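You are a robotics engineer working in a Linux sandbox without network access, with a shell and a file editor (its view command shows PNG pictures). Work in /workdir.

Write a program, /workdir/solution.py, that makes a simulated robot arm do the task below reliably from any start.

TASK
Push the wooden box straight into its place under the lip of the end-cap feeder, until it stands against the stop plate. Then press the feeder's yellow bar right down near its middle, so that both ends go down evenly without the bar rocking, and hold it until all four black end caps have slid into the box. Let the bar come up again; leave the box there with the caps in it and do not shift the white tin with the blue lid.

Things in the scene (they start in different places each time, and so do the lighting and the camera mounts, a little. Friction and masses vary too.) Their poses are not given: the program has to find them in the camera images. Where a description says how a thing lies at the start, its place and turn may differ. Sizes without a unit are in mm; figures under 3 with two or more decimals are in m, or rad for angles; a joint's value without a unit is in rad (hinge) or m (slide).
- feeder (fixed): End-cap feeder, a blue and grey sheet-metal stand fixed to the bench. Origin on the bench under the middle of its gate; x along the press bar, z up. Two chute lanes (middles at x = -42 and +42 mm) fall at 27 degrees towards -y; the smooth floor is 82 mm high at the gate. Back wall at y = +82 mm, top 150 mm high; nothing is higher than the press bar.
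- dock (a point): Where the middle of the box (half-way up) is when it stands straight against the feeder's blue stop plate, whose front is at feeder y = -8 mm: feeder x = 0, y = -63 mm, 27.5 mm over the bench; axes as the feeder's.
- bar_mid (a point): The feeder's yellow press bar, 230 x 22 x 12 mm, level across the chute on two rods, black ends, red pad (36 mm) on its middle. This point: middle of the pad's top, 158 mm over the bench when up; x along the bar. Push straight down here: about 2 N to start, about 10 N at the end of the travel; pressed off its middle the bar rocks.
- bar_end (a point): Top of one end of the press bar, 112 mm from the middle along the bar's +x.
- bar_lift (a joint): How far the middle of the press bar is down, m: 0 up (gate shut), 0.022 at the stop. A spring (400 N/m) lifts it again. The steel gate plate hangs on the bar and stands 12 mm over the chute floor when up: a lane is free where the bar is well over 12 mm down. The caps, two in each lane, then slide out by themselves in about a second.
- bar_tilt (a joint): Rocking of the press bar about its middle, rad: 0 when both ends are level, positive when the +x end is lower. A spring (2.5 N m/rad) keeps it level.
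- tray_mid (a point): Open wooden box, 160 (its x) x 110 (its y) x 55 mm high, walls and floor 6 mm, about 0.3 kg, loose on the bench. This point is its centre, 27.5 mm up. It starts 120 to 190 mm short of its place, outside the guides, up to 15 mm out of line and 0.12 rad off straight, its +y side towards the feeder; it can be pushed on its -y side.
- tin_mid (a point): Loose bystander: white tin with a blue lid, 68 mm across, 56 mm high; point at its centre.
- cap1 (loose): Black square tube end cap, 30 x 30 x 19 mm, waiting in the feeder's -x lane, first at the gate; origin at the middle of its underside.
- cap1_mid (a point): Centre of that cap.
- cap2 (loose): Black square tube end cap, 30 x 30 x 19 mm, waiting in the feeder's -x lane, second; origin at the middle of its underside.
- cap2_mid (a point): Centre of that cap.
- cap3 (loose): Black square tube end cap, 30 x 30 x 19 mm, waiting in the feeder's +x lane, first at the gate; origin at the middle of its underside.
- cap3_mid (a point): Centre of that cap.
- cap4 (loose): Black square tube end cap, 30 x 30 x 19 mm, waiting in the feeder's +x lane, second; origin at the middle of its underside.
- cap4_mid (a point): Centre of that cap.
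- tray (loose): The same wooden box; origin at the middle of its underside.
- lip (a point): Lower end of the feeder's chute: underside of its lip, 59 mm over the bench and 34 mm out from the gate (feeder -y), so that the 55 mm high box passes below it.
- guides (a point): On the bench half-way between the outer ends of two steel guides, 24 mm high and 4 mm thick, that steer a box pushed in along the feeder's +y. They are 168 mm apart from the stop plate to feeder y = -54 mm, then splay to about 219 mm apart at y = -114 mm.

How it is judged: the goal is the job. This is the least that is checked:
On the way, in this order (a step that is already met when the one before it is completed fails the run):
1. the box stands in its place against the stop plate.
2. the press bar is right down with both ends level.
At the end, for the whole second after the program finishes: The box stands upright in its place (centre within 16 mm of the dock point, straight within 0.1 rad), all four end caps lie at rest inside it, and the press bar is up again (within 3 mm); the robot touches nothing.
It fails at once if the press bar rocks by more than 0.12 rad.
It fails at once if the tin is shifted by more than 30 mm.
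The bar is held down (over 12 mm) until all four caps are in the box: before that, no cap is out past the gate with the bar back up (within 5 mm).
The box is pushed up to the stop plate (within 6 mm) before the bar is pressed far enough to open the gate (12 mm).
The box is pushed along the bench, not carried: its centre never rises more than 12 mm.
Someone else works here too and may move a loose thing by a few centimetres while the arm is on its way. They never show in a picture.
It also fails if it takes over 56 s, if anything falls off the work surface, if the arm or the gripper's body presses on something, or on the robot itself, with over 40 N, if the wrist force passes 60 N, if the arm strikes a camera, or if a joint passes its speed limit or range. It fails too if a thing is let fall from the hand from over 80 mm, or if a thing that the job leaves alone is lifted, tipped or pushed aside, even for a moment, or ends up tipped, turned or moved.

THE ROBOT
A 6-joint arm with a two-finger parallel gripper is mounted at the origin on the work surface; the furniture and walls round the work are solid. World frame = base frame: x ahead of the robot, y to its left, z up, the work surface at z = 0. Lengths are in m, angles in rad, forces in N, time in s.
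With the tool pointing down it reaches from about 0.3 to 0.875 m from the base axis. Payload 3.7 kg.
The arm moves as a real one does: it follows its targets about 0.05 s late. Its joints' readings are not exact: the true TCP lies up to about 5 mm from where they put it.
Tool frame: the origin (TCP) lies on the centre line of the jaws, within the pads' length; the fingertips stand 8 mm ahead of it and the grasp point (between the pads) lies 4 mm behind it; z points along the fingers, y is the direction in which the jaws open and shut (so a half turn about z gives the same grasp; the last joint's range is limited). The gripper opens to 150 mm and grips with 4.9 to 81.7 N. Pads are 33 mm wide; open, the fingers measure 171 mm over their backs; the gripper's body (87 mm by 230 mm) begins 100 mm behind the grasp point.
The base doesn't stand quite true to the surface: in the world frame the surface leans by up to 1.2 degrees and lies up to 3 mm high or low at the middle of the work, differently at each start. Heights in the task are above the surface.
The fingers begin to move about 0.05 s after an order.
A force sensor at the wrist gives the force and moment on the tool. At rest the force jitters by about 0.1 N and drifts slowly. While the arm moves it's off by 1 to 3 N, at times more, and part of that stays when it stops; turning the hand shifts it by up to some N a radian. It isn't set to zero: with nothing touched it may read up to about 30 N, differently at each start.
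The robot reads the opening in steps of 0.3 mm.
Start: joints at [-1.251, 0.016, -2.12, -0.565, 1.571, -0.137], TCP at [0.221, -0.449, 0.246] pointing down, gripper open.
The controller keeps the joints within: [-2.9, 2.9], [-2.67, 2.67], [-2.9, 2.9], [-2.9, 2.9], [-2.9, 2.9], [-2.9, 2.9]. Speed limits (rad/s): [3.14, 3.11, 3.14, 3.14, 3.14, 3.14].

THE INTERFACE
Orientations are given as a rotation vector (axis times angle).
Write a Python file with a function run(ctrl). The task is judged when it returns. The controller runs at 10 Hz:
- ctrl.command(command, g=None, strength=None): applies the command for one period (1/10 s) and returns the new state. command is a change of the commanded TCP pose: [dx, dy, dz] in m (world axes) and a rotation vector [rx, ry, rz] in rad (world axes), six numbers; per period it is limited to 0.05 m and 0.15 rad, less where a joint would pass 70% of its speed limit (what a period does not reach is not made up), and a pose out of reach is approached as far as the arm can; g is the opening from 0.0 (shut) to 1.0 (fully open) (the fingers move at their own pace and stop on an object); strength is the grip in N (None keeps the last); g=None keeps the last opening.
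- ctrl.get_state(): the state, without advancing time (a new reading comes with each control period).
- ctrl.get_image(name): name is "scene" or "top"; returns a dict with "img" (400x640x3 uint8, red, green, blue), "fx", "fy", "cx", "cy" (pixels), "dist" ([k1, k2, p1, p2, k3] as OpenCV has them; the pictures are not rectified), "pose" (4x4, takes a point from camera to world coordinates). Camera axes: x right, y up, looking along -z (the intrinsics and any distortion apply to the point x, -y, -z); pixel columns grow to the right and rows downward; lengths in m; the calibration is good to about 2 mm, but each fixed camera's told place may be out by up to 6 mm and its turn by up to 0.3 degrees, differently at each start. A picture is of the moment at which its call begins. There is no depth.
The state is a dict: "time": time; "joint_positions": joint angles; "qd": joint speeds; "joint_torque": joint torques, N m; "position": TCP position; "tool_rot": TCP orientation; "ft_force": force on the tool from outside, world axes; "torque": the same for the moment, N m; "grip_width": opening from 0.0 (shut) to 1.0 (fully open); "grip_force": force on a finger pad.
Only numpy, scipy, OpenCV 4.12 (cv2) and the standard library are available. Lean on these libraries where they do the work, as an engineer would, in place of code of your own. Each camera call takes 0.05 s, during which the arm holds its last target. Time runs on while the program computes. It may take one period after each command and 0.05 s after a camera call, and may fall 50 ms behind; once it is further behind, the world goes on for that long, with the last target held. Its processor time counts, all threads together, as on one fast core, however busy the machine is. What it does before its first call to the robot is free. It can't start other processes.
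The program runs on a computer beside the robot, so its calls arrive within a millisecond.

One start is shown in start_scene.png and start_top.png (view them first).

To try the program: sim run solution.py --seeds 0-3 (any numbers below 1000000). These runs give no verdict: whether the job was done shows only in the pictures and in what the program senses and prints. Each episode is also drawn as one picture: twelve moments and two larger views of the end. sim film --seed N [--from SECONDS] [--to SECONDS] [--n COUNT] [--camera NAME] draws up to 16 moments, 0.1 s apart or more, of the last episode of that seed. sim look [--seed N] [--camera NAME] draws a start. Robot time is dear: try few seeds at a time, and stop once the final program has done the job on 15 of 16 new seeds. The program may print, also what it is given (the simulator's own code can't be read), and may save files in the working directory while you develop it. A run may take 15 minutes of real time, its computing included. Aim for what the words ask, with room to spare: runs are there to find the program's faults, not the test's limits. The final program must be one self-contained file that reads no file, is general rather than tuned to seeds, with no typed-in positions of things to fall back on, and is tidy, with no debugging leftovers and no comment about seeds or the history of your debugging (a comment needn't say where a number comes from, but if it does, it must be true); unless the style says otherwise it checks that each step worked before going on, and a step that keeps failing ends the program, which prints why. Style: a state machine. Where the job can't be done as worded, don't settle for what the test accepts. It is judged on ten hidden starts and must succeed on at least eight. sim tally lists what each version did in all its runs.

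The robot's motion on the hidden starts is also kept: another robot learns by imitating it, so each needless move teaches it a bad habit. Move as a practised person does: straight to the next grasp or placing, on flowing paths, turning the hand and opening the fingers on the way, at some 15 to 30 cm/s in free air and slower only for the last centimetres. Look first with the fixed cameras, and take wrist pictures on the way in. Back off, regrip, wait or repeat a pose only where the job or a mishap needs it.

View /workdir/start_scene.png

View /workdir/start_top.png

```bash
cd /workdir; ls -la; sim --help; sim run --help; sim look --help; sim film --help; nproc; python3 -c "import cv2,scipy,numpy;print(cv2.__version__,scipy.__version__,numpy.__version__)"
```

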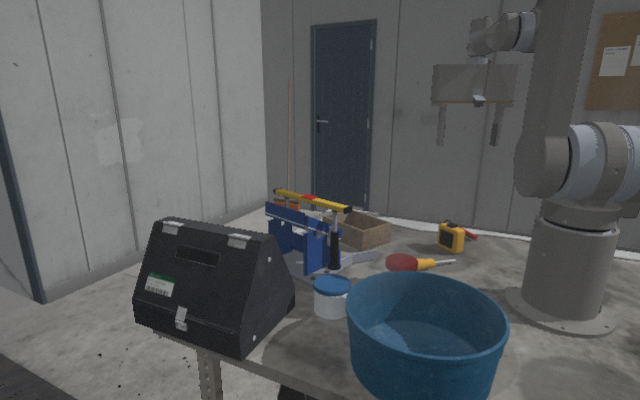

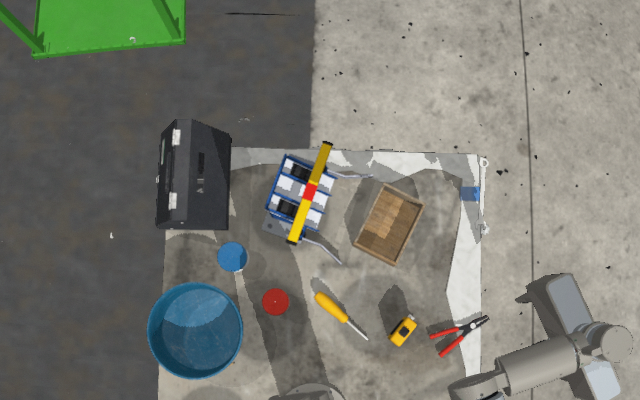

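```text
total 732
drwxr-xr-x  3 agent agent   4096 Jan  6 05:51 .
drwxr-xr-x 23 root  root    4096 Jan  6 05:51 ..
drwxr-xr-x  2 agent agent   4096 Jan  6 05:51 pics
-rw-r--r--  1 agent agent 373028 Jan  1  1970 start_scene.png
-rw-r--r--  1 agent agent 360423 Jan  1  1970 start_top.png
usage: sim [-h] {run,look,film,tally} ...

positional arguments:
  {run,look,film,tally}

options:
  -h, --help            show this help message and exit
usage: sim run [-h] [--seeds SEEDS] [--film] program

positional arguments:
  program

options:
  -h, --help     show this help message and exit
  --seeds SEEDS
  --film
usage: sim look [-h] [--seed SEED] [--camera CAMERA]

options:
  -h, --help       show this help message and exit
  --seed SEED
  --camera CAMERA
usage: sim film [-h] [--seed SEED] [--from START] [--to STOP] [--n N]
                [--camera CAMERA]

options:
  -h, --help       show this help message and exit
  --seed SEED
  --from START
  --to STOP
  --n N
  --camera CAMERA
4
4.12.0 1.16.1 2.3.5
```

```bash
cd /workdir; mkdir -p data; cat > grab.py <<'E'
import numpy as np, pickle, os, time
def run(ctrl):
    s=ctrl.get_state()
    d={n:ctrl.get_image(n) for n in("top","scene")}
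    d['top2']=ctrl.get_image('top')
    d['s']=s
    k=len(os.listdir('data'))
    pickle.dump(d,open(f'data/g{k}.pkl','wb'))
    np.set_printoptions(precision=4,suppress=True)
    if k==0:
        print(s)
    for n in("top","scene"): print({a:b for a,b in d[n].items() if a!='img'})
E
sim run grab.py --seeds 0-1; for s in 2 3 4 5 6 7; do sim look --seed $s; done; ls data pics
```

```text
seed 0: ran (1.45 s)
  peaks (forces smoothed over 0.04 s; joint_speed as a share of its limit): {'wrist_N': 0.02, 'joint_speed': 0.0}
  printed:
    {'fx': 609.9161718113702, 'fy': 609.9161718113702, 'cx': 320.85914684803237, 'cy': 202.13663162931476, 'dist': array([-0.2088,  0.    ,  0.    ,  0.    ,  0.    ]), 'pose': array([[ 0.0026,  0.9864, -0.1641,  0.2803],
           [-1.    ,  0.0011, -0.0092,  0.0028],
           [-0.0089,  0.1641,  0.9864,  1.4151],
           [ 0.    ,  0.    ,  0.    ,  1.    ]])}
    {'fx': 357.40040789406527, 'fy': 357.40040789406527, 'cx': 313.7524748505466, 'cy': 203.89948625319238, 'dist': array([0.0033, 0.    , 0.    , 0.    , 0.    ]), 'pose': array([[-0.9137,  0.0967, -0.3947,  0.1322],
           [-0.4054, -0.2836,  0.869 ,  0.7132],
           [-0.0279,  0.9541,  0.2983,  0.3645],
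           [ 0.    ,  0.    ,  0.    ,  1.    ]])}
seed 1: ran (1.45 s)
  peaks (forces smoothed over 0.04 s; joint_speed as a share of its limit): {'wrist_N': 0.02, 'joint_speed': 0.0}
  printed:
    {'time': 0.0, 'joint_positions': array([-1.2508,  0.0164, -2.1196, -0.5643,  1.5708, -0.1368]), 'qd': array([-0.0005,  0.0006, -0.0025,  0.0001,  0.0031,  0.0024]), 'joint_torque': array([  0.2712, -17.191 ,  18.2159,  -4.7641,   0.0216,   0.0047]), 'position': array([ 0.2205, -0.4486,  0.2462]), 'tool_rot': array([-2.6662,  1.6605,  0.0012]), 'ft_force': array([  1.6826, -10.4027,  -4.7607]), 'torque': array([0.0307, 0.0086, 0.0021]), 'grip_force': 0.0, 'grip_width': 0.9996000000000002}
    {'fx': 609.9161718113702, 'fy': 609.9161718113702, 'cx': 320.85914684803237, 'cy': 202.13663162931476, 'dist': array([-0.2088,  0.    ,  0.    ,  0.    ,  0.    ]), 'pose': array([[-0.0191,  0.9921, -0.1237,  0.3029],
           [-0.9998, -0.0182,  0.0078,  0.0094],
           [ 0.0055,  0.1238,  0.9923,  1.4108],
           [ 0.    ,  0.    ,  0.    ,  1.    ]])}
    {'fx': 357.40040789406527, 'fy': 357.40040789406527, 'cx': 313.7524748505466, 'cy': 203.89948625319238, 'dist': array([0.0033, 0.    , 0.    , 0.    , 0.    ]), 'pose': array([[-0.8955,  0.1453, -0.4207,  0.1542],
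           [-0.4449, -0.2684,  0.8544,  0.736 ],
           [ 0.0112,  0.9523,  0.305 ,  0.361 ],
           [ 0.    ,  0.    ,  0.    ,  1.    ]])}
2 run
picture: /workdir/pics/look_1.png
picture: /workdir/pics/look_2.png
picture: /workdir/pics/look_3.png
picture: /workdir/pics/look_4.png
picture: /workdir/pics/look_5.png
picture: /workdir/pics/look_6.png
data:
g0.pkl
g1.pkl

pics:
look_1.png
look_2.png
look_3.png
look_4.png
look_5.png
look_6.png
```

```bash
cd /workdir; python3 -c "
import cv2,numpy as np
ims=[cv2.imread(f'pics/look_{i}.png') for i in range(1,7)]
print([i.shape for i in ims])
cv2.imwrite('m.png',np.vstack(ims[:3]));cv2.imwrite('m2.png',np.vstack(ims[3:]))
"
```

View /workdir/m.png

View /workdir/m2.png

```text
[(400, 640, 3), (400, 640, 3), (400, 640, 3), (400, 640, 3), (400, 640, 3), (400, 640, 3)]
```

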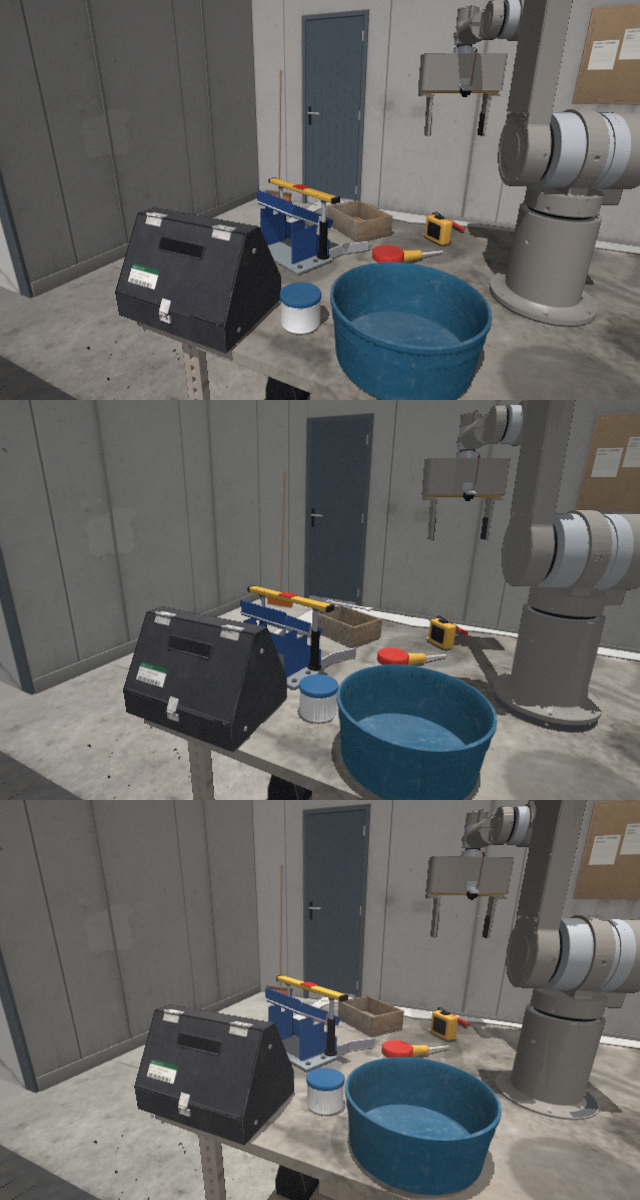

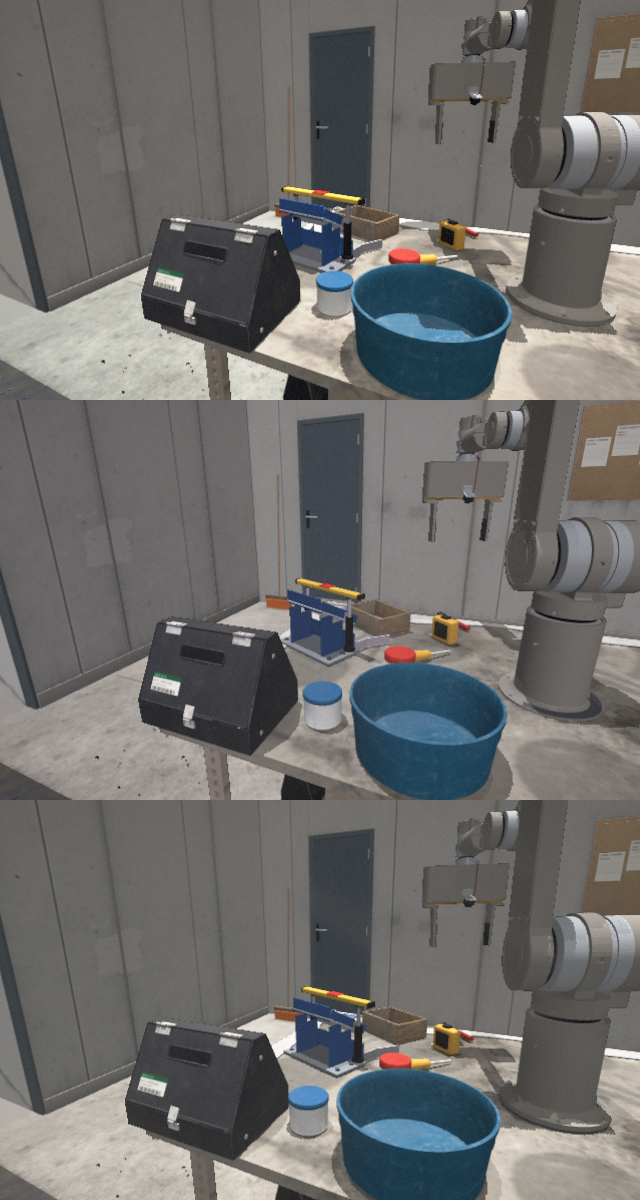

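```bash
cd /workdir; for s in 2 3 4 5 6 7 8 9 10 11 12 13; do sim look --seed $s --camera top; done >/dev/null; ls pics; python3 -c "
import cv2,numpy as np,pickle
ims=[cv2.imread(f'pics/look_{i}.png')[90:400,180:520] for i in range(7,19)]
cv2.imwrite('m.png',np.vstack([np.hstack(ims[i:i+4]) for i in (0,4,8)]))
d=pickle.load(open('data/g0.pkl','rb'))
a=cv2.resize(d['top']['img'][110:310,220:460,::-1],None,fx=5,fy=5,interpolation=cv2.INTER_CUBIC)
cv2.imwrite('m2.png',a)
a=cv2.resize(d['scene']['img'][150:310,220:460,::-1],None,fx=5,fy=5,interpolation=cv2.INTER_CUBIC)
cv2.imwrite('m3.png',a)
print(np.std(d['top']['img'].astype(float)-d['top2']['img']))
"
```

View /workdir/m.png

View /workdir/m2.png

View /workdir/m3.png

```text
look_1.png
look_10.png
look_11.png
look_12.png
look_13.png
look_14.png
look_15.png
look_16.png
look_17.png
look_18.png
look_2.png
look_3.png
look_4.png
look_5.png
look_6.png
look_7.png
look_8.png
look_9.png
1.611900159848227
```

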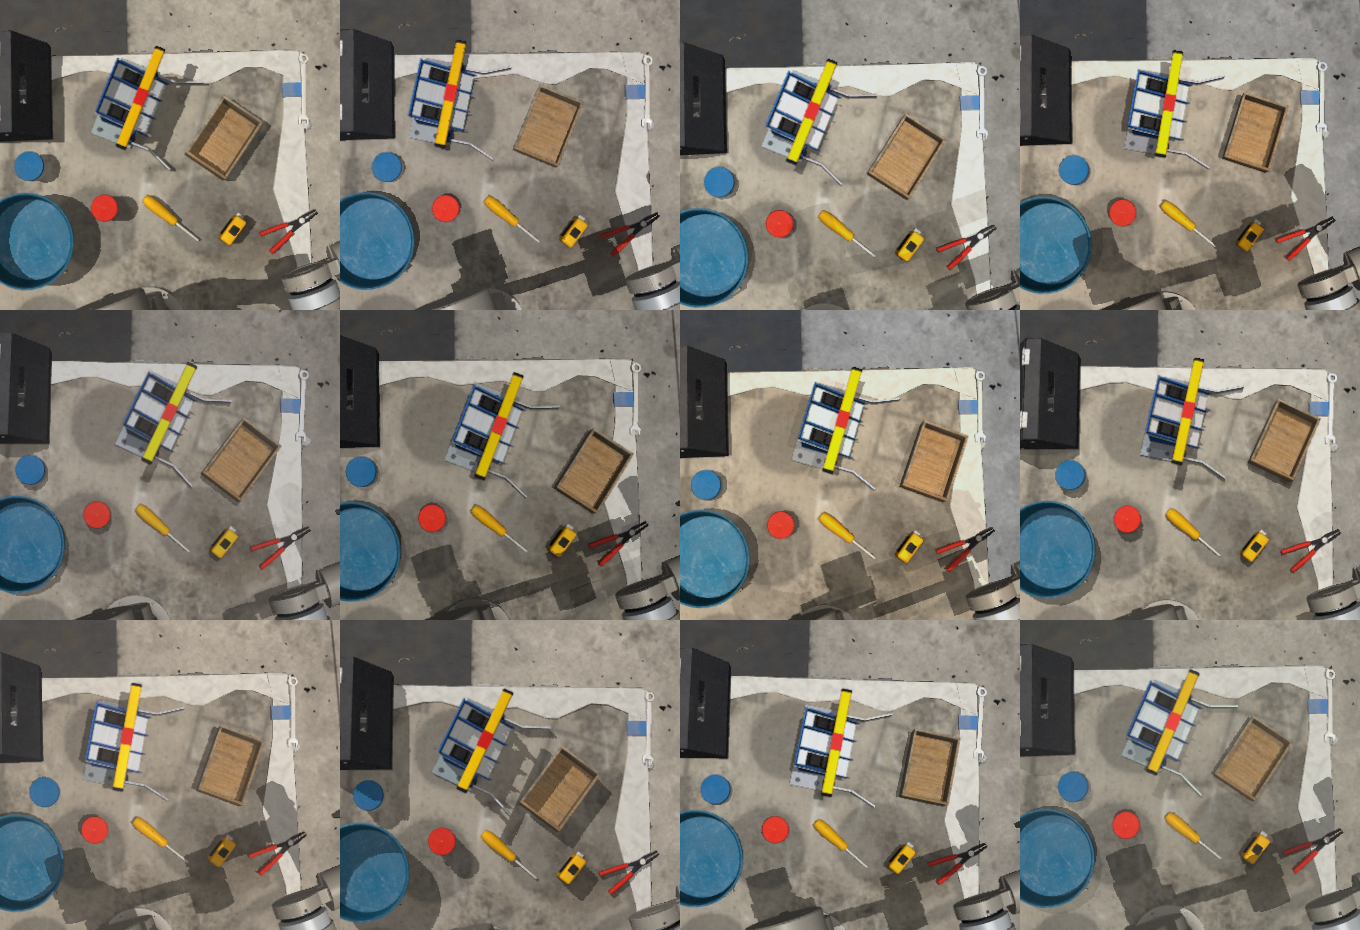

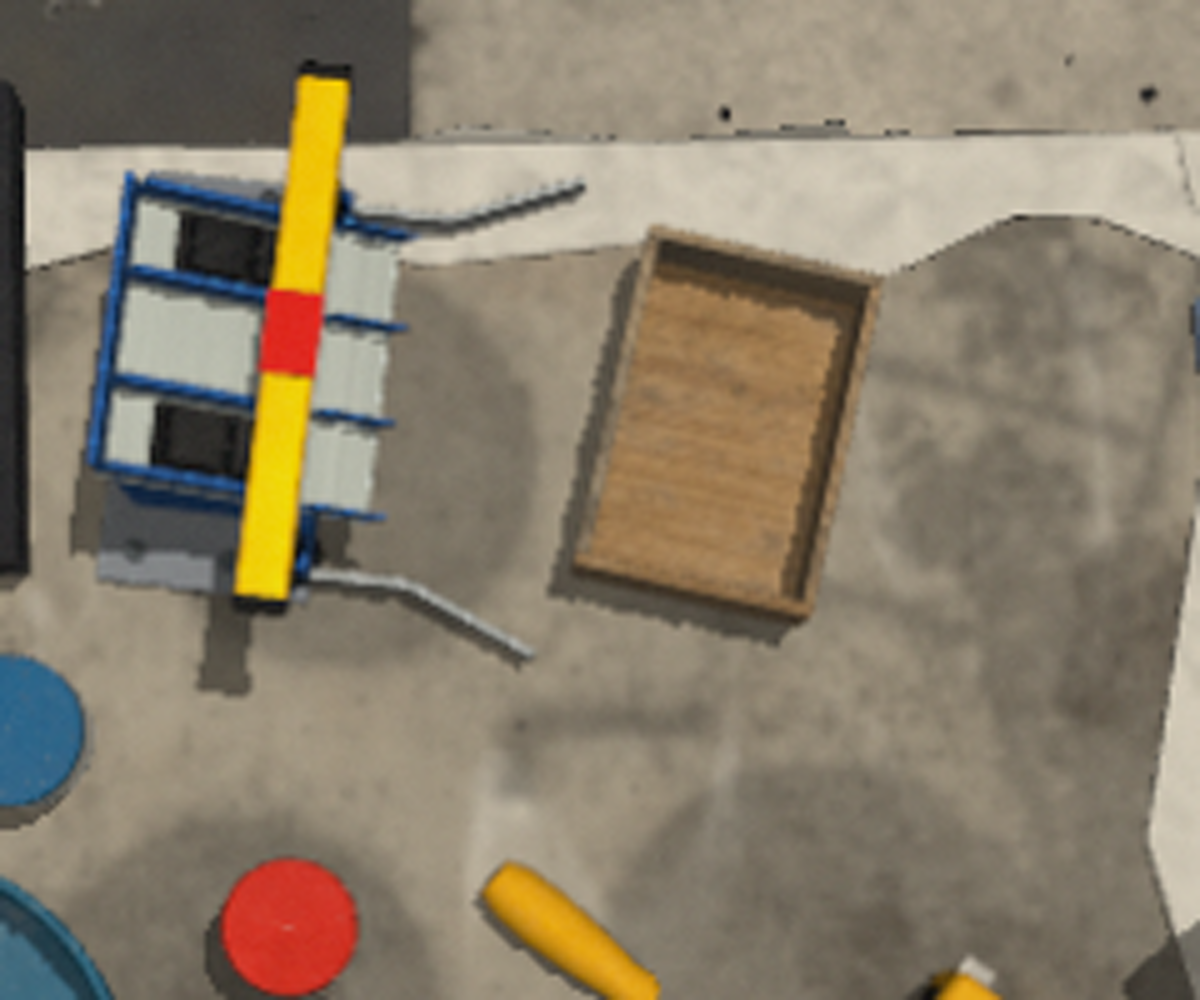

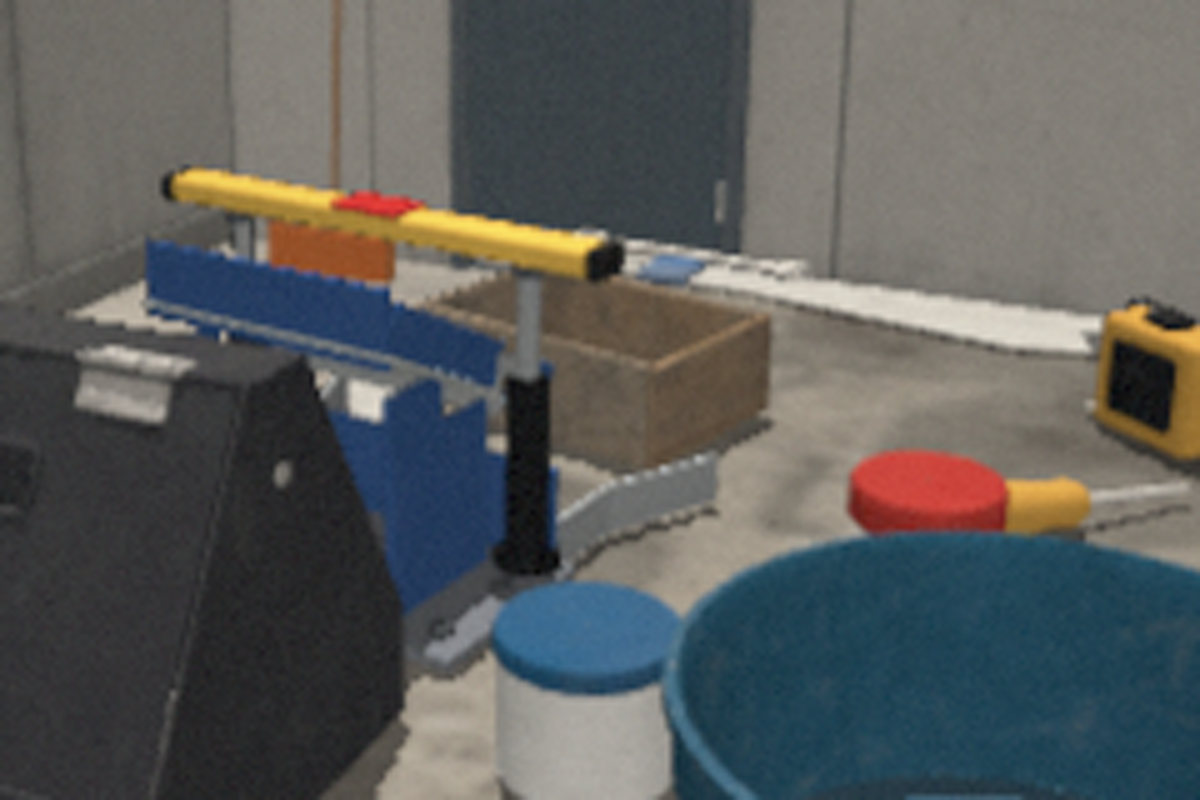

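```bash
cd /workdir; cat > perc.py <<'E'
import cv2
import numpy as np
from scipy.ndimage import map_coordinates
from scipy.optimize import least_squares

BOX_HALF = np.array([0.080, 0.055])
BOX_HEIGHT = 0.055
PAD_HEIGHT = 0.158

def rot2(a):
    c, s = np.cos(a), np.sin(a)
    return np.array([[c, -s], [s, c]])

class Picture:
    def __init__(self, shot):
        self.img = shot["img"]
        self.K = np.array([[shot["fx"], 0, shot["cx"]], [0, shot["fy"], shot["cy"]], [0, 0, 1.0]])
        self.dist = np.asarray(shot["dist"], float)
        pose = np.asarray(shot["pose"], float)
        self.R = pose[:3, :3] * [1, -1, -1]
        self.eye = pose[:3, 3]
        self.hsv = cv2.cvtColor(self.img, cv2.COLOR_RGB2HSV)

    def project(self, pts):
        cam = (np.reshape(pts, (-1, 3)) - self.eye) @ self.R
        return cv2.projectPoints(cam, np.zeros(3), np.zeros(3), self.K, self.dist)[0][:, 0]

    def rays(self, px):
        n = cv2.undistortPoints(np.reshape(px, (-1, 1, 2)).astype(float), self.K, self.dist)[:, 0]
        return np.c_[n, np.ones(len(n))] @ self.R.T

    def on_plane(self, px, z):
        d = self.rays(px)
        return (self.eye + d * ((z - self.eye[2]) / d[:, 2:]))[:, :2]

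def blobs(mask, least):
    n, labels, stats, _ = cv2.connectedComponentsWithStats(mask.astype(np.uint8))
    for i in range(1, n):
        x, y, w, h, area = stats[i]
        if area >= least:
            yield np.argwhere(labels[y:y+h, x:x+w] == i)[:, ::-1] + [x, y]
E
python3 -c "
import cv2,numpy as np
ims=[cv2.imread(f'pics/look_{i}.png')[90:400,180:520] for i in range(7,19)]+[cv2.imread('start_top.png')[90:400,180:520]]*4
M=np.vstack([np.hstack(ims[i:i+4]) for i in (0,4,8,12)]).astype(float)
w=(M[...,2]-M[...,0])/(M[...,2]+M[...,0]+10)
cv2.imwrite('m.png',cv2.applyColorMap(np.clip(w*400,0,255).astype(np.uint8),cv2.COLORMAP_TURBO))
cv2.imwrite('m2.png',cv2.resize(cv2.imread('m.png')[380:540,860:1020],None,fx=6,fy=6,interpolation=0))
for i in range(7,19):
  h=cv2.cvtColor(ims[i-7],cv2.COLOR_BGR2HSV)
  m=(h[...,1]>170)&(h[...,0]>15)&(h[...,0]<40);m[170:]=0
  print(np.percentile(h[m],[5,50,95],axis=0).T.ravel())
"
```

View /workdir/m.png

View /workdir/m2.png

```text
[ 21.  23.  23. 210. 240. 248. 152. 232. 236.]
[ 21.   23.   23.  197.5 235.  242.  143.5 230.  239. ]
[ 24.   29.   30.  212.  237.  246.  160.7 223.  224. ]
[ 24.75  30.    31.   200.   238.   247.   168.5  223.   225.  ]
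[ 25.   30.   30.  187.  198.  204.  170.2 196.  197. ]
[ 23.   25.   26.  210.9 244.  254.  143.  206.  208. ]
[ 24.    30.    31.   203.   238.   247.   172.05 224.   229.  ]
[ 22.    27.    27.   206.25 238.   247.   174.   228.   229.  ]
[ 21.    24.    26.   188.   213.   217.   203.15 246.   247.  ]
[ 22.  23.  24. 204. 239. 247. 152. 227. 234.]
[ 23.  29.  29. 208. 236. 244. 179. 229. 230.]
[ 22.    23.    24.   188.85 207.   213.   177.   223.   230.  ]
```

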